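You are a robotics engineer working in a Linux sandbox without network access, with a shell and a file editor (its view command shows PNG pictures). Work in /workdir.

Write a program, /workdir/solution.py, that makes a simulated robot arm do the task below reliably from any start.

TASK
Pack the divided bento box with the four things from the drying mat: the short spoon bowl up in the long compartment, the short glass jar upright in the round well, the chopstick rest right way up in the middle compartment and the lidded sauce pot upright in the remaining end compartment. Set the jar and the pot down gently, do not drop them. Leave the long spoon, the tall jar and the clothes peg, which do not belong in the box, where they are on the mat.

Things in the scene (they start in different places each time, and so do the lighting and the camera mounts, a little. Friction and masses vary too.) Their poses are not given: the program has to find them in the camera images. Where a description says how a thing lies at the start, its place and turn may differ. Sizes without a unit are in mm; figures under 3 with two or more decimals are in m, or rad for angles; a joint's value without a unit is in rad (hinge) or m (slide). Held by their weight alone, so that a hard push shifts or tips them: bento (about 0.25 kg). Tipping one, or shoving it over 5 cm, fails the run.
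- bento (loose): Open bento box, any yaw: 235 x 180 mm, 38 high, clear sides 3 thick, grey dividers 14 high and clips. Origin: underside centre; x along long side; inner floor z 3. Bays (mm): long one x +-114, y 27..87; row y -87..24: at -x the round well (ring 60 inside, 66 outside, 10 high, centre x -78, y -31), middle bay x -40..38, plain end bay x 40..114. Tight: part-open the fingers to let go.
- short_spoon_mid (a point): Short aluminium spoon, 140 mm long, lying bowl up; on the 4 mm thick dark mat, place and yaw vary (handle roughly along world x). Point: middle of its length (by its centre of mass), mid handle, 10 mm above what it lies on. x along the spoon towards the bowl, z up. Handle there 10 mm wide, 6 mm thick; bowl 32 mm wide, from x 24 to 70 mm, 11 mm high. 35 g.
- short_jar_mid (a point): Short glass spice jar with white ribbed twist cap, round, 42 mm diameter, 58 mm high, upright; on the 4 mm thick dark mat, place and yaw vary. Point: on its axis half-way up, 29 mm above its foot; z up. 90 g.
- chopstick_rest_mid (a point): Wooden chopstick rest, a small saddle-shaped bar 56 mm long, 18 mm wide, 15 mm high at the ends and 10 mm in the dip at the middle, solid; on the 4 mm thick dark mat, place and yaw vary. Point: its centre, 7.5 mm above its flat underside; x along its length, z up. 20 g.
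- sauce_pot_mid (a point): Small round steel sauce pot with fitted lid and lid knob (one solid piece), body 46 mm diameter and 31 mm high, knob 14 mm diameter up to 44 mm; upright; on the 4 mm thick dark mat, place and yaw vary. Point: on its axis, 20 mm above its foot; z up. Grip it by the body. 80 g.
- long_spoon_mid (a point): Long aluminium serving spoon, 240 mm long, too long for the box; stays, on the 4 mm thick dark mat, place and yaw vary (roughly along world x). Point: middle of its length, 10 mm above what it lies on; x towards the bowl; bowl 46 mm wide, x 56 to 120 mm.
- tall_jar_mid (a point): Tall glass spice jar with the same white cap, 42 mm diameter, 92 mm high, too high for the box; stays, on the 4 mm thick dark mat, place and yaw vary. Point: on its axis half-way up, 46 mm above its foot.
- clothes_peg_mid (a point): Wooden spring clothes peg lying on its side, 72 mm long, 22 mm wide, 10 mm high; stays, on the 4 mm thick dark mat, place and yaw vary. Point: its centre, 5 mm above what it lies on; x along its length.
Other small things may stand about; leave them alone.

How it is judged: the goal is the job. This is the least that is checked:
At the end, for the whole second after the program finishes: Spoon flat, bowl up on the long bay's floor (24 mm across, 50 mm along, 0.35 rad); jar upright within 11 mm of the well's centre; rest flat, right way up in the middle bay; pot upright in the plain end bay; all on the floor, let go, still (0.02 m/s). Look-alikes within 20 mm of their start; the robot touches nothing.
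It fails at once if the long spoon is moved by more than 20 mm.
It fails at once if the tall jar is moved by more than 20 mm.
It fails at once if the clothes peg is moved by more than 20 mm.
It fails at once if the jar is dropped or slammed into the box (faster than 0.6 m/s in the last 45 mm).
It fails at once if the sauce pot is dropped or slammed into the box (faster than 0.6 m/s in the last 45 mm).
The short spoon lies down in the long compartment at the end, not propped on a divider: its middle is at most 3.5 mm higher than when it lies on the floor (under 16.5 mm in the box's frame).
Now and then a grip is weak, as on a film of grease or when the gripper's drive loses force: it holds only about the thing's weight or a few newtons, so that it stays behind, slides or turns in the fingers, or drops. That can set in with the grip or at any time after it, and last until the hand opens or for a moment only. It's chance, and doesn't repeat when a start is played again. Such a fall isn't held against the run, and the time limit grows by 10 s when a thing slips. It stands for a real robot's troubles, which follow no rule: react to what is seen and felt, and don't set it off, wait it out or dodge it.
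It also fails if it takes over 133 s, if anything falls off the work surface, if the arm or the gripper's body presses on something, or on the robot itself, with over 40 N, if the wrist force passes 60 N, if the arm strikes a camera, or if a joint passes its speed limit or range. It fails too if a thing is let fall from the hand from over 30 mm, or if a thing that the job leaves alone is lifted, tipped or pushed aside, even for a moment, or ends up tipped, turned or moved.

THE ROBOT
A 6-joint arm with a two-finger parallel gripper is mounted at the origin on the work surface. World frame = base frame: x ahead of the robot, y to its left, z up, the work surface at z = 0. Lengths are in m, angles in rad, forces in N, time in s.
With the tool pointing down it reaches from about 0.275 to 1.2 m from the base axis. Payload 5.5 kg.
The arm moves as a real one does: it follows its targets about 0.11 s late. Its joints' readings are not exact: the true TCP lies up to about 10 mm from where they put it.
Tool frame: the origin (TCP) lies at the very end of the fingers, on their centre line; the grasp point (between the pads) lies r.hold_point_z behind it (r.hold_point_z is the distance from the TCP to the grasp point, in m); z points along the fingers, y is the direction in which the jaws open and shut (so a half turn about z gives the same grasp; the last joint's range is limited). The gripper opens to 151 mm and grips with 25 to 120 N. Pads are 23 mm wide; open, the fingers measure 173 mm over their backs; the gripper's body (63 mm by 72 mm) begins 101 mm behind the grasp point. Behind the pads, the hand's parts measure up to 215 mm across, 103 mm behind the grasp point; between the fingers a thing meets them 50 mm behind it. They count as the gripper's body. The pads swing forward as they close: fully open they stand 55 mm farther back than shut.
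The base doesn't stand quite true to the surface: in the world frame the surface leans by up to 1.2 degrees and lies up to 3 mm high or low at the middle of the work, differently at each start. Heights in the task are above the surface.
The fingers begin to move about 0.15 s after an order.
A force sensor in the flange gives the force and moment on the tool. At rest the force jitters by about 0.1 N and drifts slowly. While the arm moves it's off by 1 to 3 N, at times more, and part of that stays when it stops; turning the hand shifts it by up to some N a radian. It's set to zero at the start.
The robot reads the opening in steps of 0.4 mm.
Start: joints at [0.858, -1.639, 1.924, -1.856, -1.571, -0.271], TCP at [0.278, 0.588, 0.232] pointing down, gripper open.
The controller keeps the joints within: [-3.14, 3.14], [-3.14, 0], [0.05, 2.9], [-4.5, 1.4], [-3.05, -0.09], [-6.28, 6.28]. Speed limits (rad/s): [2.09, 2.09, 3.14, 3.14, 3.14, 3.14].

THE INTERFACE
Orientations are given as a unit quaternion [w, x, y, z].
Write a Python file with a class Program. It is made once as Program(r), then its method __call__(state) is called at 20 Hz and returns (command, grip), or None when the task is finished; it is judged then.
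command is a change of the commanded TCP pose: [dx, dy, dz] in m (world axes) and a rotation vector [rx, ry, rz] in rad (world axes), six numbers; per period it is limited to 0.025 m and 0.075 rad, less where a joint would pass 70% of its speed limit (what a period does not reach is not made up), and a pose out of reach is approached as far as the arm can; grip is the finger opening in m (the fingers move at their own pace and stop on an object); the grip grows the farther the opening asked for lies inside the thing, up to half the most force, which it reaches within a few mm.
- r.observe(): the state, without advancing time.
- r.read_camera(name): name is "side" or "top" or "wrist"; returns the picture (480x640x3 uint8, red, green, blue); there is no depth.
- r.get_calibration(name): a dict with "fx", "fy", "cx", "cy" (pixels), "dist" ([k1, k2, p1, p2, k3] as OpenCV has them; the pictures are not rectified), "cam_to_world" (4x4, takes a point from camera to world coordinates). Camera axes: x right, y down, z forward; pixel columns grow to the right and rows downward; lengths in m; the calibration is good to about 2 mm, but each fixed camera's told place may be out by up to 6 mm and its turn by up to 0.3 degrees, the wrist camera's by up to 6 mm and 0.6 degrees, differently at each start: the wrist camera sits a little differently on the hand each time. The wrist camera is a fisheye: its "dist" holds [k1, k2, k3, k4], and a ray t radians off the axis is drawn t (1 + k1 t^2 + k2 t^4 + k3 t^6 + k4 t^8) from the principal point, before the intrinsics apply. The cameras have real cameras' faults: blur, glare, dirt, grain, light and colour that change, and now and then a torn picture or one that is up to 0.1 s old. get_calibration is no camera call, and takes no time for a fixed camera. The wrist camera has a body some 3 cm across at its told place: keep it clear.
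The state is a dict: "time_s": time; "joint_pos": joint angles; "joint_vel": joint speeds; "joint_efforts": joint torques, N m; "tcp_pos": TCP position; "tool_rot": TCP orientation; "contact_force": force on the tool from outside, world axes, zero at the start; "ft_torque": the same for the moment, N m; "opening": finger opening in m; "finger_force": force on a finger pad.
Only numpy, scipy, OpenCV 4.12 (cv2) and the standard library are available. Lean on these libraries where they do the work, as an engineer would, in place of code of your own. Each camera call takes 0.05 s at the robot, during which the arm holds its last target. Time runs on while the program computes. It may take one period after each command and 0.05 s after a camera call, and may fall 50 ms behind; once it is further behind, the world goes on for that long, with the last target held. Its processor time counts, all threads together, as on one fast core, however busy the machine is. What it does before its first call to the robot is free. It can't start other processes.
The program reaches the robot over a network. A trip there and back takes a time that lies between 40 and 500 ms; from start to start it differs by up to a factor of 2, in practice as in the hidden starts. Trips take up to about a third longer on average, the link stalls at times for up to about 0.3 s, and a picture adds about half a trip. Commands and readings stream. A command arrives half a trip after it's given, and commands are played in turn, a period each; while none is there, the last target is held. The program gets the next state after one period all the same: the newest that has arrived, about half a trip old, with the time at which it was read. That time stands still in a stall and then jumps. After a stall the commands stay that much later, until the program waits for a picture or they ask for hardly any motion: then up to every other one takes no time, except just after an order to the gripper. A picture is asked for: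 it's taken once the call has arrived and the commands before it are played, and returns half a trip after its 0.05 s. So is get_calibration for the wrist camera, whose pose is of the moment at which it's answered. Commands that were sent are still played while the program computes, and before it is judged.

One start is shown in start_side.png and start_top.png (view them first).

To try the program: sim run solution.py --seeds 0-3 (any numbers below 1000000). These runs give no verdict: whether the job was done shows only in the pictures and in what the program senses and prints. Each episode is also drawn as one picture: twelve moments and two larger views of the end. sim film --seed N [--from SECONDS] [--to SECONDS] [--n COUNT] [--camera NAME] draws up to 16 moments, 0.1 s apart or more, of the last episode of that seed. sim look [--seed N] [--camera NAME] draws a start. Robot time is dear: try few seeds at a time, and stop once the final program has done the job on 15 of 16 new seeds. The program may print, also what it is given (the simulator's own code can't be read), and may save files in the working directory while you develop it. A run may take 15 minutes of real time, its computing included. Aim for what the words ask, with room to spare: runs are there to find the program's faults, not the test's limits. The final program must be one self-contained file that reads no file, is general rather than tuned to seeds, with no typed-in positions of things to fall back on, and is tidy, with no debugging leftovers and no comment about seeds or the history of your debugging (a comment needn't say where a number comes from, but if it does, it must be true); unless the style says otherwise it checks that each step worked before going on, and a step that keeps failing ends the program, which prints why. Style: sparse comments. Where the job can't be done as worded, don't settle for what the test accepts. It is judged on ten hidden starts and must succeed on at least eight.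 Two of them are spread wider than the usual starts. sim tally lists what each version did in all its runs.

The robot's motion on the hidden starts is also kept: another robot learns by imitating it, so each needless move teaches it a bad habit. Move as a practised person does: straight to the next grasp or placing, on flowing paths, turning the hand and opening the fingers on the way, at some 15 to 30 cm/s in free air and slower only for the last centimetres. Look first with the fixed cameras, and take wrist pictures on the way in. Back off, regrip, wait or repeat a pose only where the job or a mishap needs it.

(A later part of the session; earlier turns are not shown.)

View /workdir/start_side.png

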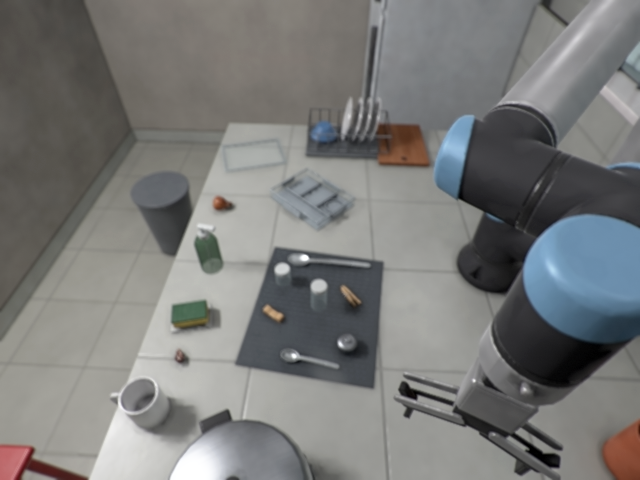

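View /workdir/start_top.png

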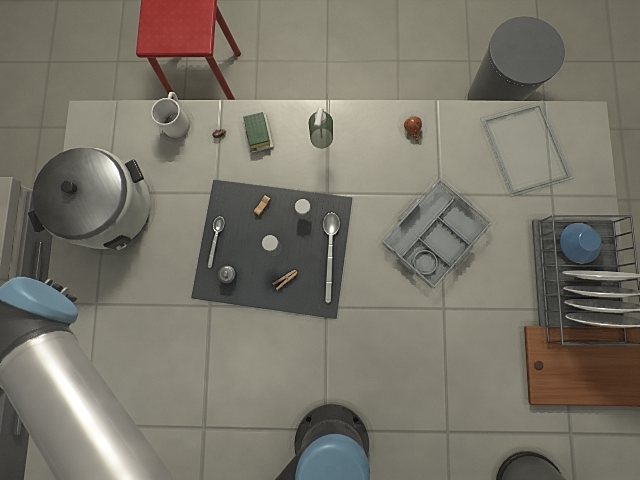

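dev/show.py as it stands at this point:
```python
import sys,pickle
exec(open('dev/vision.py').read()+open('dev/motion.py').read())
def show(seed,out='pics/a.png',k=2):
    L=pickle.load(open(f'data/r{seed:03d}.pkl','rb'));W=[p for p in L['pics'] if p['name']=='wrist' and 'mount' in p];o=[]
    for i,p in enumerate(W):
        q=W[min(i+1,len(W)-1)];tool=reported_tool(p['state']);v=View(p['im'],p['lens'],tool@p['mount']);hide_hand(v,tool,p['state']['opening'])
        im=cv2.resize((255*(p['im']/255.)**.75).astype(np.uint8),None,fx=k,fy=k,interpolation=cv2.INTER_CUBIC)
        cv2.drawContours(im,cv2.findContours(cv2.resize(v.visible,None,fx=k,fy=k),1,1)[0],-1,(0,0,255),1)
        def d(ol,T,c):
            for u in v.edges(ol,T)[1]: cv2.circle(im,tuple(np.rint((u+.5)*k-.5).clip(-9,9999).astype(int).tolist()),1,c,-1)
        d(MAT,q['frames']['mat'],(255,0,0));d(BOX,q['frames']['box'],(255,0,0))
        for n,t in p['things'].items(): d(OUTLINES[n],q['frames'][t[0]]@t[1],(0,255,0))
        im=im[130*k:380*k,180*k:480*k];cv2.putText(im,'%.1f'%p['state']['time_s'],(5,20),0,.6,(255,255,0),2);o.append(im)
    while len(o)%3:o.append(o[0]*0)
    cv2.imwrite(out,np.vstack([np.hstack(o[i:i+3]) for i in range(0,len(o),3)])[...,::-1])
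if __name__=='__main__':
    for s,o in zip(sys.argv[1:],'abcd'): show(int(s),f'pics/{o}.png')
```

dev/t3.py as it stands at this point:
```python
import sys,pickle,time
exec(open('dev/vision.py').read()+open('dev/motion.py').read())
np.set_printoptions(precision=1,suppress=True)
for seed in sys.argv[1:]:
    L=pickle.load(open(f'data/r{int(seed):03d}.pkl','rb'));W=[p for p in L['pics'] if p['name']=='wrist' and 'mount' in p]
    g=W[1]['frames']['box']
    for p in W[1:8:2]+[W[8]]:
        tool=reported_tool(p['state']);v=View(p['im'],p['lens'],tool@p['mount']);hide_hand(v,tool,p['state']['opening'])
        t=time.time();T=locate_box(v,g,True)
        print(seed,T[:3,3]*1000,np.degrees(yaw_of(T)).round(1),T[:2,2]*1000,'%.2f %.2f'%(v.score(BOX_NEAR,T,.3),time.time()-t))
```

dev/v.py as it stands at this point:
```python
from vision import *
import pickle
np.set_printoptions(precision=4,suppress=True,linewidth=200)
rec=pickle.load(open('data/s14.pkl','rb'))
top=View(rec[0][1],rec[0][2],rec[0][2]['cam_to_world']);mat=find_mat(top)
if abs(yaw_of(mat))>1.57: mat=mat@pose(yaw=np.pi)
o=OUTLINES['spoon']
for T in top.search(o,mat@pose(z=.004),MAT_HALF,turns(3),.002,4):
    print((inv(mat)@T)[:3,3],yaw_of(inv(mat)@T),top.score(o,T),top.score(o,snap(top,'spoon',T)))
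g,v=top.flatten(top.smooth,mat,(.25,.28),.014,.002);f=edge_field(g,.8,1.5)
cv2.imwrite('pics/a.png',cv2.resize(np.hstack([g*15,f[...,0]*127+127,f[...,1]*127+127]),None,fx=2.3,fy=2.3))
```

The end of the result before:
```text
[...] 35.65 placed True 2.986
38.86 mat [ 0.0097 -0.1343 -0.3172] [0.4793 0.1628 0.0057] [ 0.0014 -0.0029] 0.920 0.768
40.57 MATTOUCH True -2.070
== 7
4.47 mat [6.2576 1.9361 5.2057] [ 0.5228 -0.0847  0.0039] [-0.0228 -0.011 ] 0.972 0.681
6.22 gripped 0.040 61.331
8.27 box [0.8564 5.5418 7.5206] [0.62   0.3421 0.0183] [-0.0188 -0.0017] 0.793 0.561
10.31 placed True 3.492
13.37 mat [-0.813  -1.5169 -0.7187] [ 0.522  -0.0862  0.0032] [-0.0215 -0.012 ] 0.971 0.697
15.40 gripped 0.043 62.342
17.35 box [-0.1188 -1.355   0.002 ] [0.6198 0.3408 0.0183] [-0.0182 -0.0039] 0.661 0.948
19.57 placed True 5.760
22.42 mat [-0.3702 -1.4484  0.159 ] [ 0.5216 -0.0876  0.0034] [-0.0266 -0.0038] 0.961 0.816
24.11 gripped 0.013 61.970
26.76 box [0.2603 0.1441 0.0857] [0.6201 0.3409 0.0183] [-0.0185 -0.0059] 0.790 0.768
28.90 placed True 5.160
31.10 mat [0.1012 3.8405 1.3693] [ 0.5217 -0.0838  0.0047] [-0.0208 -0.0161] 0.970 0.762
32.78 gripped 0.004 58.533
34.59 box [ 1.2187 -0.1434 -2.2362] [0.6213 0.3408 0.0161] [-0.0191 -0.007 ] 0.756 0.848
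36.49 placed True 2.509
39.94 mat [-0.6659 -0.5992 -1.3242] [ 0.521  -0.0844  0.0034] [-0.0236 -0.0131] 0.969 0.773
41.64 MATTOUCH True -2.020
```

```bash
cd /workdir; cat > dev/forces.py <<'E'
import pickle,numpy as np,sys
for seed in sys.argv[1:]:
    L=pickle.load(open(f'/workdir/data/r{int(seed):03d}.pkl','rb'));S=L['states']
    t=np.array([s['time_s'] for s in S]);F=np.array([s['contact_force'] for s in S]);from scipy.ndimage import median_filter
    f=np.linalg.norm(F-median_filter(F,(31,1)),axis=1);out=[]
    for i in range(len(f)):
        if f[i]>6 and f[i]==f[max(0,i-8):i+8].max(): out.append('%.1f:%.0fN'%(t[i],f[i]))
    print(seed,out,'max gap %.2f'%np.diff(t)[30:].max(),'repeats',int((np.diff(t)==0).sum()))
E
python3 dev/forces.py 0 1 2 3 4 5 6 7
cat > dev/t4.py <<'E'
import sys,pickle,time
exec(open('dev/vision.py').read()+open('dev/motion.py').read())
np.set_printoptions(precision=1,suppress=True)
A=[]
for seed in range(2,8):
    L=pickle.load(open(f'data/r{int(seed):03d}.pkl','rb'));W=[p for p in L['pics'] if p['name']=='wrist' and 'mount' in p]
    for i in (1,3,5,7,8):
        p=W[i];g=W[i+1]['frames']['box']
        tool=reported_tool(p['state']);v=View(p['im'],p['lens'],tool@p['mount']);hide_hand(v,tool,p['state']['opening'])
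        r=[]
        for o in (BOX_RIM,BOX_DIVIDERS+BOX_RING,BOX_RING):
            T=v.fit(o.as_kind(RIDGE),g,[.01,.01,.02,0,0,.02],(3,2,2));r+=list((inv(g)@T)[:3,3]*1000)
        A.append(r)
print(np.array(A));print(np.median(A,0))
E
python3 dev/t4.py; python3 dev/show.py 3 5
```

View /workdir/pics/b.png

```text
0 ['10.0:19N', '14.8:8N', '20.0:27N', '24.6:12N', '29.3:28N', '33.6:22N', '37.9:26N'] max gap 0.38 repeats 8
1 ['9.9:22N', '14.1:7N', '18.1:23N', '22.6:22N', '27.0:22N', '30.5:13N', '33.8:20N'] max gap 0.28 repeats 0
2 ['10.1:22N', '13.6:8N', '17.5:23N', '22.1:28N', '26.7:25N', '31.2:9N', '36.4:29N', '42.7:44N'] max gap 0.27 repeats 7
3 ['6.8:32N', '11.1:16N', '15.8:7N', '20.4:15N', '24.6:24N', '28.7:13N', '32.3:19N', '36.4:19N', '41.7:50N'] max gap 0.22 repeats 1
4 ['5.8:34N', '9.6:13N', '13.7:35N', '18.2:16N', '22.7:22N', '27.3:17N', '30.7:18N', '34.4:17N', '39.6:42N'] max gap 0.47 repeats 4
5 ['6.6:6N', '11.2:21N', '15.3:8N', '18.9:22N', '22.9:27N', '27.4:23N', '32.1:8N', '36.7:21N', '42.6:45N'] max gap 0.26 repeats 0
6 ['6.0:6N', '10.0:23N', '14.1:12N', '18.5:34N', '23.6:13N', '28.1:25N', '31.9:25N', '35.7:28N', '40.6:55N'] max gap 0.31 repeats 6
7 ['6.3:6N', '10.4:17N', '15.6:7N', '19.6:16N', '24.0:29N', '28.9:17N', '32.7:11N', '36.5:20N', '41.7:62N'] max gap 0.44 repeats 4
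[[-0.8 -0.6 -0.8  0.7  0.2 -1.   0.8  0.4 -3.1]
 [ 0.4 -0.6 -0.  -0.1  0.2  0.2 -1.2 -0.3 -3.3]
 [-0.4 -0.5 -0.4 -0.   0.2  0.3 -0.5 -0.1 -2.8]
 [-1.1  0.5 -2.1  0.5 -0.2 -1.4 -1.5 -1.1 -1.4]
 [-1.4 -0.4  0.4 -0.9 -1.2 -0.2 -2.4 -1.9 -5.4]
 [ 0.5 -0.3  0.4 -0.2  0.   0.4 -1.4 -0.9 -3.4]
 [ 0.1 -0.3 -1.3 -2.2  0.2 -2.4 -0.6 -0.5  1.9]
 [ 0.5 -0.3  0.1 -0.9  1.7  0.6 -1.7  0.8 -2.5]
 [ 0.9  0.5 -1.7 -0.6 -1.3 -1.9 -1.  -1.2  0.9]
 [ 0.7  0.4 -0.2 -0.  -1.2 -0.6  1.   0.7  5.9]
 [-0.1  0.  -0.5  0.4 -0.4  0.6  0.9  0.2 -2.3]
 [-0.1 -0.2 -0.3 -0.2  0.4  0.3 -0.5 -0.1  1.2]
 [-0.2 -0.1 -0.5 -0.   0.2  0.2 -0.1 -0.2 -1.3]
 [ 0.2 -0.  -0.1 -0.2  0.  -0.5 -0.7 -0.9 -3.9]
 [ 0.5  0.1  0.6 -0.6  0.3  2.1 -0.9 -0.5 -3.1]
 [-0.3 -0.1 -2.7  0.4  0.2  0.6  1.  -0.3 -3.3]
 [-0.7 -0.5 -2.2  0.   0.3 -0.3 -1.  -0.3 -1.1]
 [-0.2 -0.8 -1.1  0.1  0.9 -0.5  0.5 -0.2  3.2]
 [-0.7  0.5 -1.4  0.4 -0.6 -1.1 -0.1 -1.  -2.6]
 [-0.5  0.7 -0.6  0.6 -0.6 -0.5  0.2 -0.8 -0.2]
 [-0.1  0.1 -0.6  0.6 -0.3  1.5  0.2  0.   0.6]
 [-0.  -0.1 -0.1 -0.1  0.2 -0.  -0.3 -0.3 -0.1]
 [ 0.1 -0.3 -0.1 -0.3  0.1  2.  -0.4 -0.8 -3.5]
 [ 0.1 -0.1 -0.3 -0.3  0.3  3.5 -0.7 -0.6 -1.8]
 [-0.2 -0.1 -0.4 -0.4  0.5  2.4 -0.9 -0.4 -2. ]
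 [-0.2 -0.3 -1.9  0.6 -0.4  0.5  0.6 -0.2 -1.1]
 [-0.9 -0.5 -3.1  0.2 -0.4  1.6 -0.9 -0.1  0.1]
 [-0.3 -0.4 -2.3 -0.1 -0.   0.4 -0.4 -0.  -0.7]
 [-0.3  0.4 -0.  -0.1 -0.2  0.7 -0.6 -0.7 -0.2]
 [ 0.3  0.2  0.4  0.9 -0.   4.2  0.  -0.5 -1.3]]
[-0.1 -0.1 -0.4 -0.1  0.1  0.3 -0.5 -0.3 -1.4]
```

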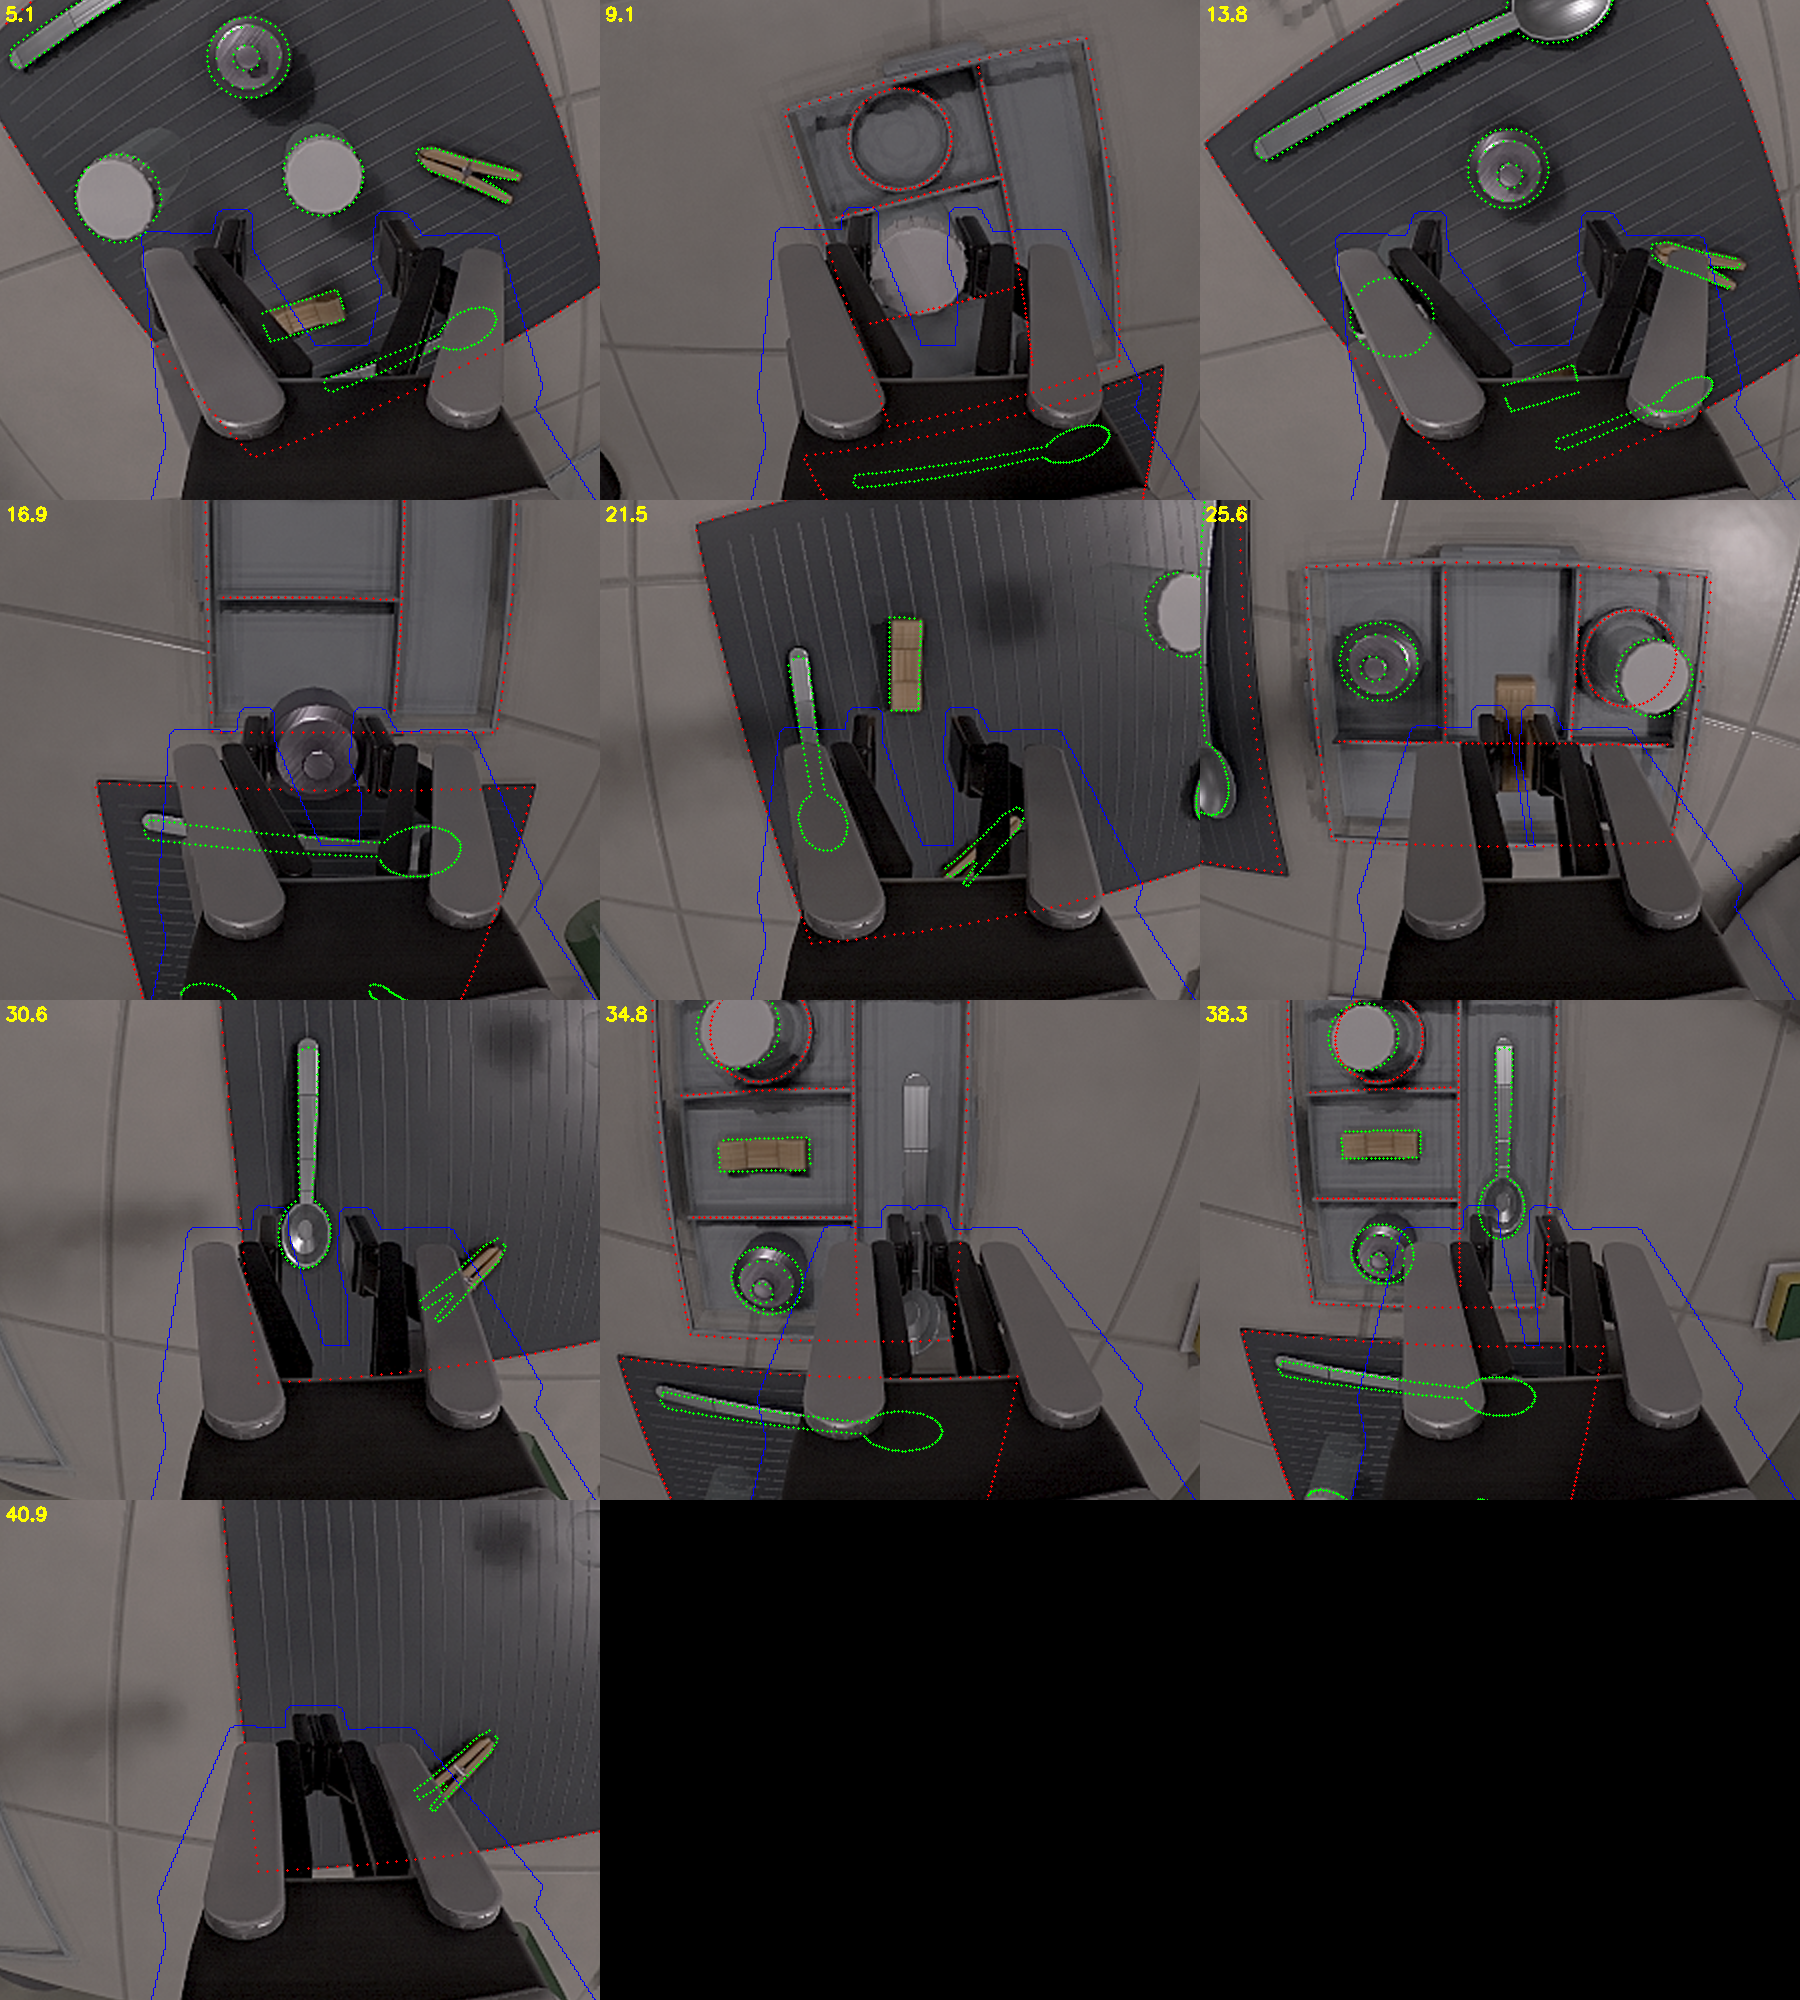

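```bash
cd /workdir; cat > dev/t5.py <<'E'
import sys,pickle,time
exec(open('dev/vision.py').read()+open('dev/motion.py').read())
np.set_printoptions(precision=1,suppress=True)
names=list(GRASPS);res={n:[] for n in names};hand={n:[] for n in names};crops=[]
for seed in range(0,8):
    L=pickle.load(open(f'data/r{int(seed):03d}.pkl','rb'));W=[p for p in L['pics'] if p['name']=='wrist' and 'mount' in p]
    for i in (1,3,5,7,8):
        p=W[i];g=W[min(i+1,len(W)-1)]['frames']['box']
        tool=reported_tool(p['state']);v=View(p['im'],p['lens'],tool@p['mount'])
        if i<8 and 'held' in p:
            n=names[i//2];o=OUTLINES[n].as_kind(EDGE)
            H=[(dx,dz,a) for dx in(-2,-1,0,1,2) for dz in range(-4,30,2) for a in range(-40,41,5)]
            T=np.array([tool@pose(dx*MM,0,dz*MM-.012,0,np.radians(a))@pose(z=.012)@p['held'] for dx,dz,a in H])
            s=v.score(o,T);H=np.array(H);k=s.argmax();nom=s[(H[:,1]==0)&(H[:,2]==0)].max();far=s[(H[:,1]>=8)|(abs(H[:,2])>=15)].max()
            hand[n].append('%s %.2f nom %.2f far %.2f'%(H[k],s[k],nom,far))
            im=cv2.resize((255*(p['im']/255.)**.7).astype(np.uint8),None,fx=3,fy=3,interpolation=cv2.INTER_CUBIC)
            for u in v.edges(o,tool@p['held'])[1]: cv2.circle(im,tuple(np.rint((u+.5)*3-.5).astype(int).tolist()),1,(255,0,0),-1)
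            crops.append(im[540:990,860:1150])
        hide_hand(v,tool,p['state']['opening']);vis=v.visible.copy()
        for n,(f,T) in p['things'].items():
            if f!='box' or v.share_seen(OUTLINES[n],g@T)<.6: continue
            v.visible=vis.copy()
            for m,(f2,T2) in p['things'].items():
                if m!=n: v.hide(np.vstack([SOLIDS[m],SOLIDS[m]*[1,1,0]]),(g if f2=='box' else p['frames']['mat'])@T2)
            o=OUTLINES[n].as_kind(EDGE);t=time.time()
            c=v.search(o,g@pose(z=.003),(.16,.16),YAWS.get(n,[0]),.0015,5)
            c=[v.fit(o,X,[.005,.005,0,0,0,.1 if n in YAWS else 0],(2,)) for X in c]
            d=np.array([np.linalg.norm((X-g@T)[:2,3]) for X in c]);s=np.array([v.score(o,X) for X in c])
            res[n].append('%.2f/%.2f(%.0f)'%(s[d<.008].max(initial=0),s[d>.008].max(),d.min()*1000))
for n in names: print(n,res[n]);print('  hand',*hand[n],sep='\n     ')
cv2.imwrite('pics/a.png',np.vstack([np.hstack(crops[i::4]) for i in range(4)])[...,::-1])
E
python3 dev/t5.py
python3 - <<'E'
import pickle,numpy as np
np.set_printoptions(precision=4,suppress=True)
L=pickle.load(open('/workdir/data/r004.pkl','rb'))
for s,(c,T) in zip(L['states'],L['cmds']):
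    if 5.65<s['time_s']<6.1 or 13.6<s['time_s']<14 or 22.55<s['time_s']<23: print('%.2f'%s['time_s'],'%.4f %.4f'%(T[2,3],s['tcp_pos'][2]),(T[:3,:3].T@s['contact_force']).round(1),'%.4f %.4f %.1f'%(c[1],s['opening'],s['finger_force']))
E
```

View /workdir/pics/a.png

```text
jar ['0.57/0.29(2)', '0.69/0.26(3)', '0.52/0.51(2)', '0.50/0.36(2)', '0.00/0.60(11)', '0.62/0.26(1)', '0.49/0.38(1)', '0.53/0.25(1)', '0.44/0.47(3)', '0.68/0.28(2)', '0.47/0.38(2)', '0.57/0.32(2)', '0.39/0.29(3)', '0.52/0.37(4)', '0.67/0.25(0)', '0.52/0.42(3)', '0.52/0.30(2)', '0.42/0.44(3)', '0.49/0.29(3)', '0.54/0.35(2)', '0.53/0.29(2)', '0.40/0.24(3)', '0.60/0.24(2)', '0.42/0.18(2)', '0.50/0.23(2)', '0.56/0.45(3)', '0.64/0.39(4)', '0.64/0.48(2)', '0.66/0.36(2)']
  hand
     [-2  8 15] 0.63 nom 0.55 far 0.63
     [-2  6  0] 0.61 nom 0.57 far 0.58
     [-2 10 15] 0.54 nom 0.45 far 0.54
     [ 0  8 15] 0.66 nom 0.62 far 0.66
     [-1  6  5] 0.46 nom 0.37 far 0.44
     [ -2   0 -10] 0.60 nom 0.56 far 0.58
pot ['0.58/0.30(3)', '0.62/0.20(3)']
  hand
     [-2  2  0] 0.63 nom 0.63 far 0.53
     [0 0 0] 0.52 nom 0.52 far 0.43
     [0 0 0] 0.56 nom 0.56 far 0.41
     [0 0 0] 0.55 nom 0.55 far 0.45
     [-1  0 -5] 0.38 nom 0.36 far 0.36
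     [-2  2 -5] 0.63 nom 0.62 far 0.52
rest []
  hand
     [  2  -4 -40] 0.39 nom 0.36 far 0.39
     [ 1 -4  5] 0.44 nom 0.43 far 0.43
     [ -2  -4 -15] 0.30 nom 0.26 far 0.30
     [ 2  2 -5] 0.49 nom 0.47 far 0.45
     [ 1 -2  5] 0.27 nom 0.26 far 0.26
     [ 0 -4 -5] 0.48 nom 0.47 far 0.47
spoon []
  hand
     [ -2   8 -10] 0.43 nom 0.37 far 0.43
     [ -2  10 -10] 0.42 nom 0.38 far 0.42
     [-1 16 10] 0.49 nom 0.38 far 0.49
     [  2  -2 -15] 0.49 nom 0.42 far 0.49
     [  2  -4 -10] 0.31 nom 0.30 far 0.31
     [ -2  14 -10] 0.54 nom 0.48 far 0.54
5.68 0.0260 0.0261 [ 1.2 -0.6 -0.1] 0.0340 0.0565 0.0
5.73 0.0260 0.0260 [ 1.1 -0.3  0. ] 0.0340 0.0484 0.0
5.78 0.0260 0.0261 [ -4.   -8.6 -33. ] 0.0340 0.0410 34.3
5.83 0.0260 0.0265 [ 1.2 -0.2 -6.4] 0.0340 0.0399 61.2
5.88 0.0260 0.0265 [ 1.3 -0.6 -6. ] 0.0340 0.0399 61.3
5.93 0.0263 0.0265 [ 1.2 -0.5 -6.1] 0.0340 0.0399 61.3
5.98 0.0276 0.0265 [ 1.3 -0.5 -6.1] 0.0340 0.0399 61.3
6.03 0.0307 0.0265 [ 1.8  0.5 -3.9] 0.0340 0.0399 61.3
6.08 0.0361 0.0265 [ 1.1 -0.1  1.2] 0.0340 0.0399 61.0
13.62 0.0145 0.0146 [ 1.5 -2.  -0.1] 0.0380 0.0604 0.0
13.68 0.0145 0.0145 [ 1.5 -2.1 -0.1] 0.0380 0.0522 0.0
13.72 0.0145 0.0146 [ -7.5  -5.1 -33.6] 0.0380 0.0449 28.3
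13.78 0.0145 0.0151 [ 1.4 -1.5 -6.7] 0.0380 0.0433 61.8
13.82 0.0145 0.0151 [ 1.3 -1.6 -7.5] 0.0380 0.0433 61.9
13.88 0.0148 0.0151 [ 1.4 -1.4 -7.5] 0.0380 0.0433 61.9
13.93 0.0160 0.0151 [ 1.5 -1.5 -7.6] 0.0380 0.0433 61.9
13.97 0.0188 0.0151 [ 2.4 -1.3 -5.5] 0.0380 0.0433 61.9
22.56 0.0126 0.0127 [ 1.1 -1.6 -0.3] 0.0100 0.0356 0.0
22.61 0.0126 0.0127 [ 1.2 -1.4 -0.2] 0.0100 0.0283 0.0
22.66 0.0126 0.0126 [ 1.  -1.5 -0.3] 0.0100 0.0205 0.0
22.71 0.0126 0.0131 [ -2.   -2.4 -21.9] 0.0100 0.0135 56.0
22.76 0.0126 0.0134 [ 0.6 -1.4 -9. ] 0.0100 0.0128 62.5
22.81 0.0126 0.0134 [ 0.5 -1.3 -9. ] 0.0100 0.0128 62.4
22.86 0.0129 0.0134 [ 0.8 -1.2 -8.9] 0.0100 0.0128 62.4
22.91 0.0141 0.0134 [ 0.8 -1.3 -9.1] 0.0100 0.0128 62.4
22.96 0.0169 0.0134 [ 1.5 -0.7 -7.3] 0.0100 0.0128 62.2
```

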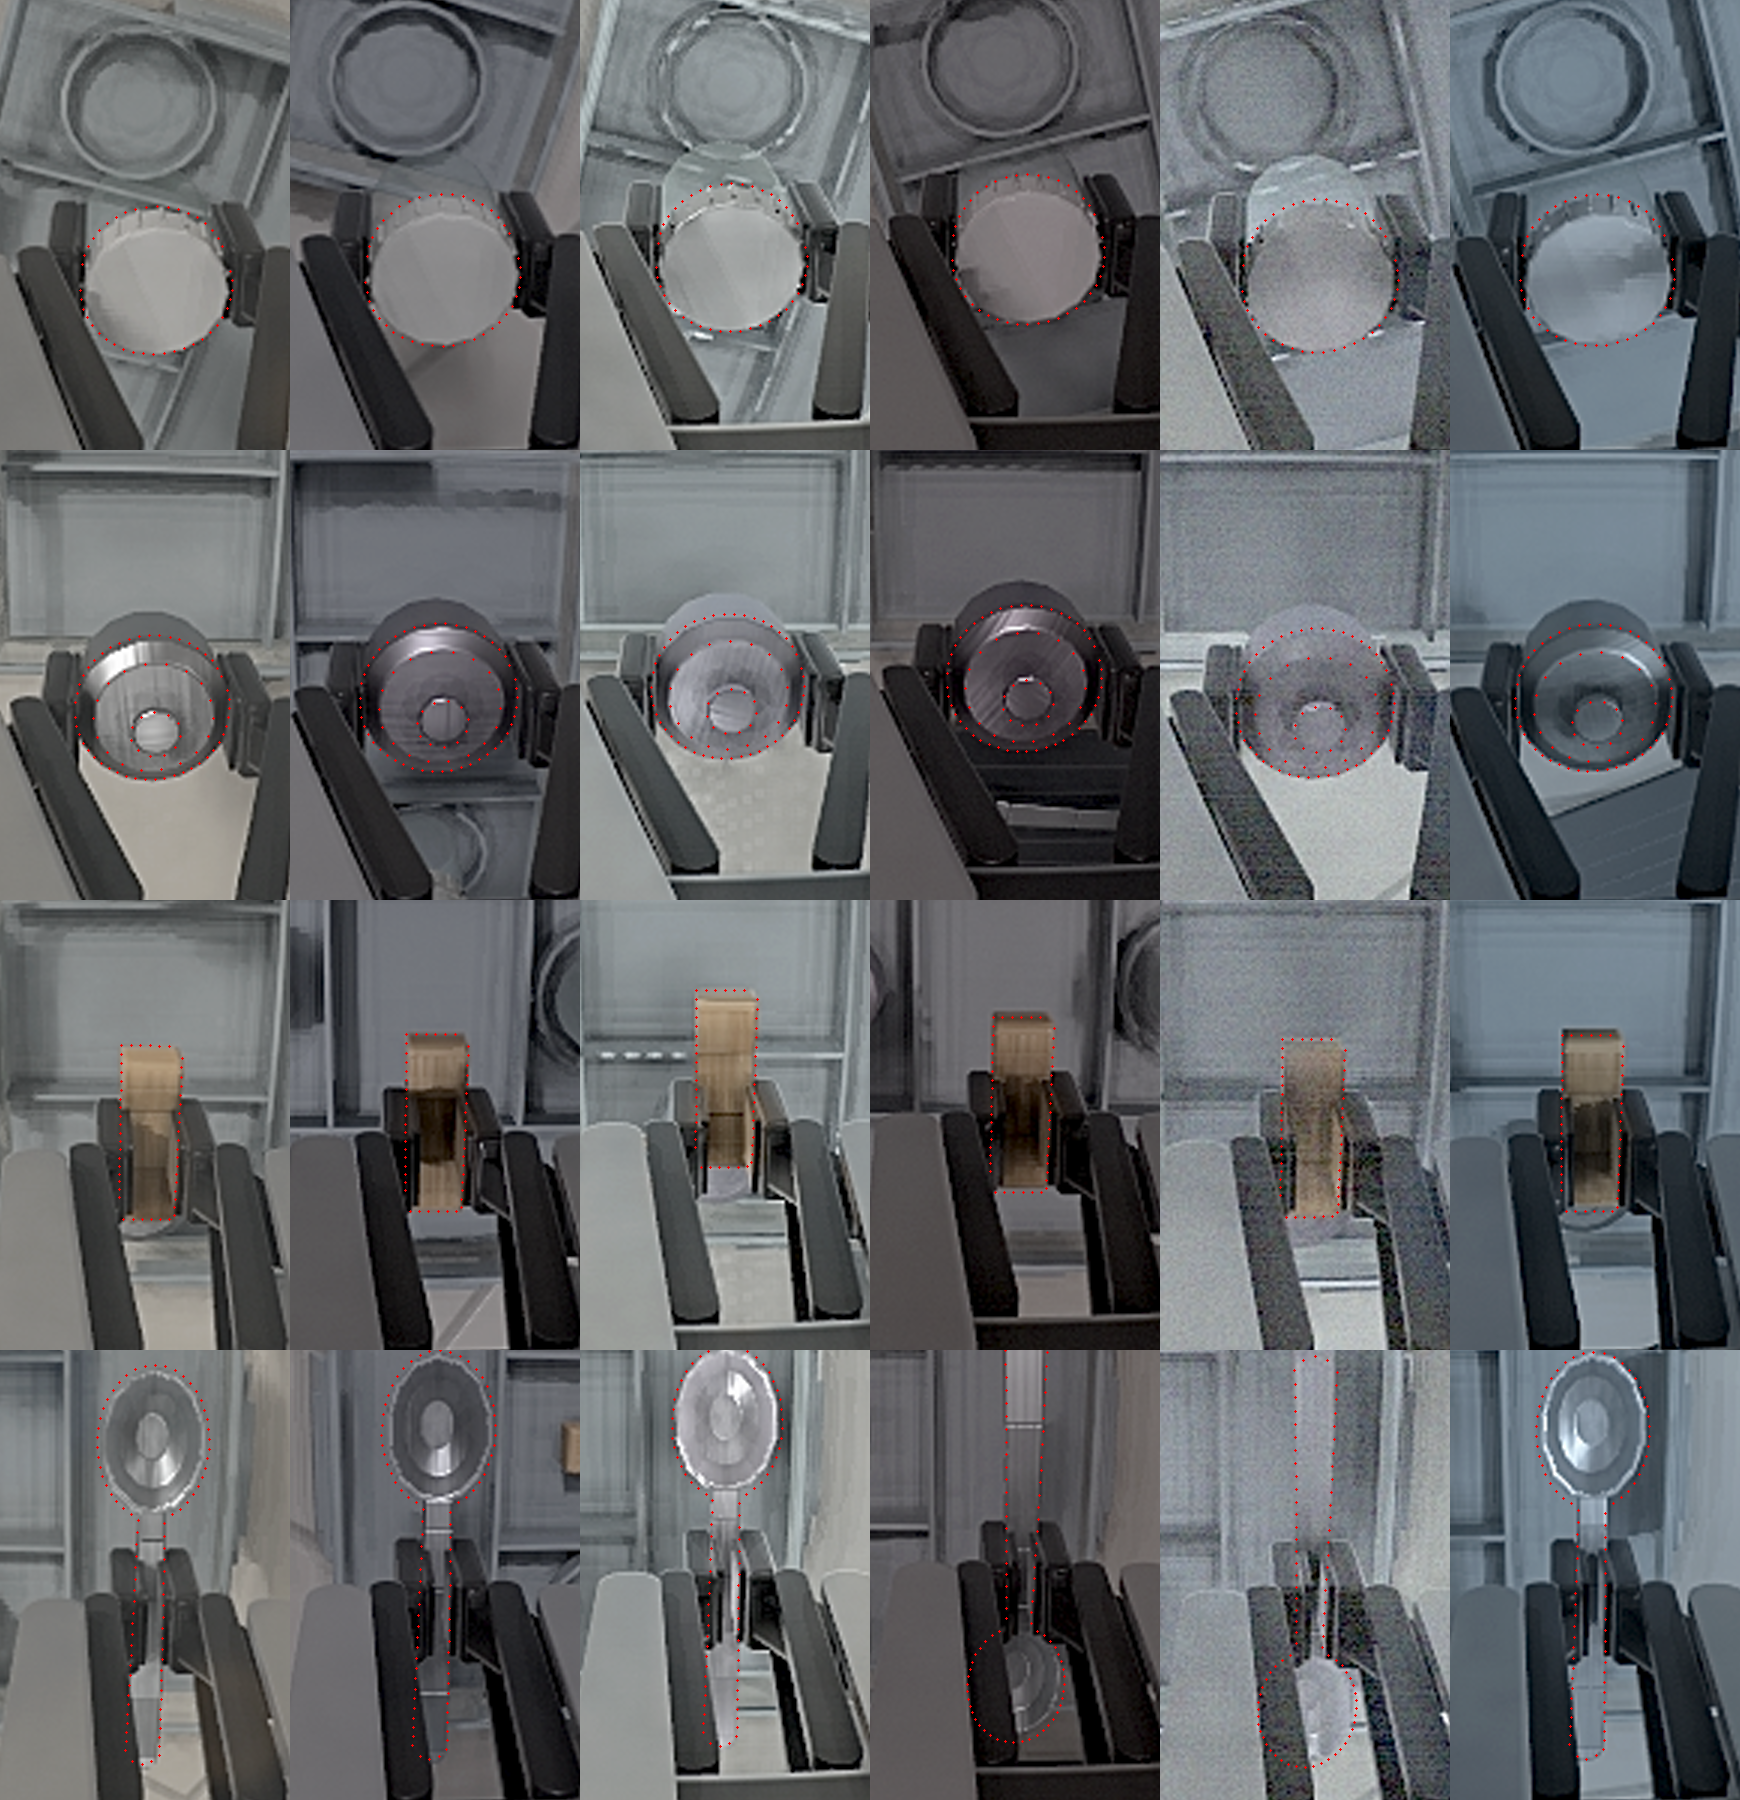

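```bash
cd /workdir; cat > dev/t6.py <<'E'
import sys,pickle,time,itertools
exec(open('dev/vision.py').read()+open('dev/motion.py').read())
names=list(GRASPS);S={n:[] for n in names}
for seed in range(0,8):
    L=pickle.load(open(f'data/r{int(seed):03d}.pkl','rb'));W=[p for p in L['pics'] if p['name']=='wrist' and 'mount' in p]
    for i,p in enumerate(W[:9]):
        fr=W[min(i+1,len(W)-1)]['frames'];tool=reported_tool(p['state']);v=View(p['im'],p['lens'],tool@p['mount']);hide_hand(v,tool,p['state']['opening'])
        for n,(f,T) in p['things'].items():
            T=fr[f]@T
            if n in names and v.share_seen(OUTLINES[n],T)>.75 and np.linalg.norm((T-v.camera)[:2,3])<.16: S[n].append((v,T,f))
def ev(n,o,kind=EDGE):
    o=o.as_kind(kind);r=[]
    for v,T,f in S[n]:
        G=T@shifts(np.arange(-4,4.1,.8)*MM,np.arange(-4,4.1,.8)*MM,[0]);X=G[v.score(o,G,.5).argmax()]
        G=np.array([X@pose(0,y*MM,0,a) for a in around(2,.5) for y in (-.4,0,.4)])
        r.append((v.score(o,G,.5).max(),f=='box'))
    r=np.array(r);return '%.2f(min %.2f) mat %.2f(%.2f)'%(r[r[:,1]>0,0].mean(),r[r[:,1]>0,0].min(),r[r[:,1]==0,0].mean(),r[r[:,1]==0,0].min())
print({n:len(s) for n,s in S.items()})
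for r,w in itertools.product((19,19.7,20.4,21),(0,5,11)): print('jar',r,w,ev('jar',oval(r,r,58,wall=w)),ev('jar',oval(r,r,58,wall=w),STEP))
for r,z,w in itertools.product((22,22.7),(27,30),(0,26)): print('pot body',r,z,w,ev('pot',oval(r,r,z,wall=w)+oval(7,7,43)))
for r,z in itertools.product((16.5,17.3,18),(33,35,37)): print('pot lid',r,z,ev('pot',oval(r,r,z)+oval(7,7,43)))
for r in (6,6.5,7): print('knob',r,ev('pot',oval(r,r,44)+oval(17.3,17.3,35)))
for a,b,w in itertools.product((27.3,28),(8.5,9),(0,12)): print('rest',a,b,w,ev('rest',rectangle(a,b,13,wall=w)))
for d,nk,bt,z in itertools.product((-1,-.3,.7),(4,4.7),(5,6),(11,)):
    o=line([(24,nk),(-66,bt),(-70,2),(-70,-2),(-66,-bt),(24,-nk)],z,wall=3,step=4)+oval(23+d,16+d,z,x=47,gap=.3)
    print('spoon',d,nk,bt,z,ev('spoon',o),ev('spoon',o,STEP))
E
python3 dev/t6.py
```

```text
{'jar': 37, 'pot': 19, 'rest': 31, 'spoon': 23}
jar 19 0 0.69(min 0.22) mat 0.72(0.62) 0.86(min 0.19) mat 0.91(0.88)
jar 19 5 0.70(min 0.25) mat 0.76(0.66) 0.87(min 0.18) mat 0.94(0.89)
jar 19 11 0.67(min 0.29) mat 0.77(0.65) 0.86(min 0.21) mat 0.94(0.90)
jar 19.7 0 0.70(min 0.22) mat 0.80(0.70) 0.88(min 0.20) mat 0.95(0.92)
jar 19.7 5 0.67(min 0.25) mat 0.80(0.66) 0.87(min 0.20) mat 0.95(0.91)
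jar 19.7 11 0.65(min 0.30) mat 0.77(0.59) 0.83(min 0.27) mat 0.94(0.87)
jar 20.4 0 0.63(min 0.23) mat 0.77(0.63) 0.84(min 0.20) mat 0.95(0.89)
jar 20.4 5 0.62(min 0.27) mat 0.74(0.57) 0.80(min 0.25) mat 0.93(0.83)
jar 20.4 11 0.60(min 0.30) mat 0.72(0.57) 0.76(min 0.34) mat 0.89(0.68)
jar 21 0 0.58(min 0.25) mat 0.70(0.53) 0.73(min 0.22) mat 0.91(0.78)
jar 21 5 0.57(min 0.27) mat 0.69(0.54) 0.70(min 0.31) mat 0.87(0.64)
jar 21 11 0.55(min 0.31) mat 0.67(0.53) 0.68(min 0.39) mat 0.82(0.58)
pot body 22 27 0 0.52(min 0.29) mat 0.54(0.36)
pot body 22 27 26 0.57(min 0.37) mat 0.51(0.30)
pot body 22 30 0 0.53(min 0.34) mat 0.54(0.38)
pot body 22 30 26 0.58(min 0.42) mat 0.52(0.33)
pot body 22.7 27 0 0.53(min 0.30) mat 0.56(0.43)
pot body 22.7 27 26 0.57(min 0.38) mat 0.50(0.32)
pot body 22.7 30 0 0.54(min 0.35) mat 0.59(0.48)
pot body 22.7 30 26 0.58(min 0.44) mat 0.52(0.34)
pot lid 16.5 33 0.51(min 0.33) mat 0.45(0.24)
pot lid 16.5 35 0.53(min 0.33) mat 0.46(0.25)
pot lid 16.5 37 0.55(min 0.32) mat 0.48(0.26)
pot lid 17.3 33 0.58(min 0.32) mat 0.53(0.27)
pot lid 17.3 35 0.60(min 0.34) mat 0.54(0.28)
pot lid 17.3 37 0.61(min 0.35) mat 0.55(0.29)
pot lid 18 33 0.59(min 0.31) mat 0.56(0.27)
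pot lid 18 35 0.61(min 0.35) mat 0.56(0.27)
pot lid 18 37 0.61(min 0.37) mat 0.56(0.27)
knob 6 0.60(min 0.32) mat 0.57(0.28)
knob 6.5 0.60(min 0.33) mat 0.56(0.29)
knob 7 0.59(min 0.33) mat 0.54(0.28)
rest 27.3 8.5 0 0.63(min 0.50) mat 0.75(0.62)
rest 27.3 8.5 12 0.66(min 0.48) mat 0.78(0.56)
rest 27.3 9 0 0.65(min 0.50) mat 0.78(0.63)
rest 27.3 9 12 0.64(min 0.44) mat 0.79(0.53)
rest 28 8.5 0 0.62(min 0.49) mat 0.76(0.62)
rest 28 8.5 12 0.65(min 0.45) mat 0.77(0.54)
rest 28 9 0 0.64(min 0.49) mat 0.78(0.63)
rest 28 9 12 0.63(min 0.41) mat 0.78(0.51)
spoon -1 4 5 11 0.75(min 0.67) mat 0.82(0.74) 0.81(min 0.50) mat 0.91(0.78)
spoon -1 4 6 11 0.76(min 0.67) mat 0.83(0.75) 0.80(min 0.47) mat 0.91(0.79)
spoon -1 4.7 5 11 0.76(min 0.66) mat 0.83(0.75) 0.80(min 0.48) mat 0.91(0.78)
spoon -1 4.7 6 11 0.76(min 0.65) mat 0.83(0.74) 0.79(min 0.43) mat 0.91(0.79)
spoon -0.3 4 5 11 0.74(min 0.65) mat 0.82(0.74) 0.86(min 0.63) mat 0.95(0.92)
spoon -0.3 4 6 11 0.75(min 0.66) mat 0.83(0.76) 0.86(min 0.60) mat 0.96(0.93)
spoon -0.3 4.7 5 11 0.75(min 0.64) mat 0.83(0.75) 0.86(min 0.61) mat 0.95(0.92)
spoon -0.3 4.7 6 11 0.75(min 0.64) mat 0.83(0.74) 0.85(min 0.57) mat 0.95(0.92)
spoon 0.7 4 5 11 0.72(min 0.65) mat 0.79(0.70) 0.84(min 0.64) mat 0.93(0.90)
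spoon 0.7 4 6 11 0.72(min 0.66) mat 0.81(0.72) 0.83(min 0.61) mat 0.93(0.91)
spoon 0.7 4.7 5 11 0.72(min 0.65) mat 0.80(0.72) 0.83(min 0.62) mat 0.93(0.90)
spoon 0.7 4.7 6 11 0.72(min 0.65) mat 0.80(0.70) 0.82(min 0.57) mat 0.93(0.91)
```

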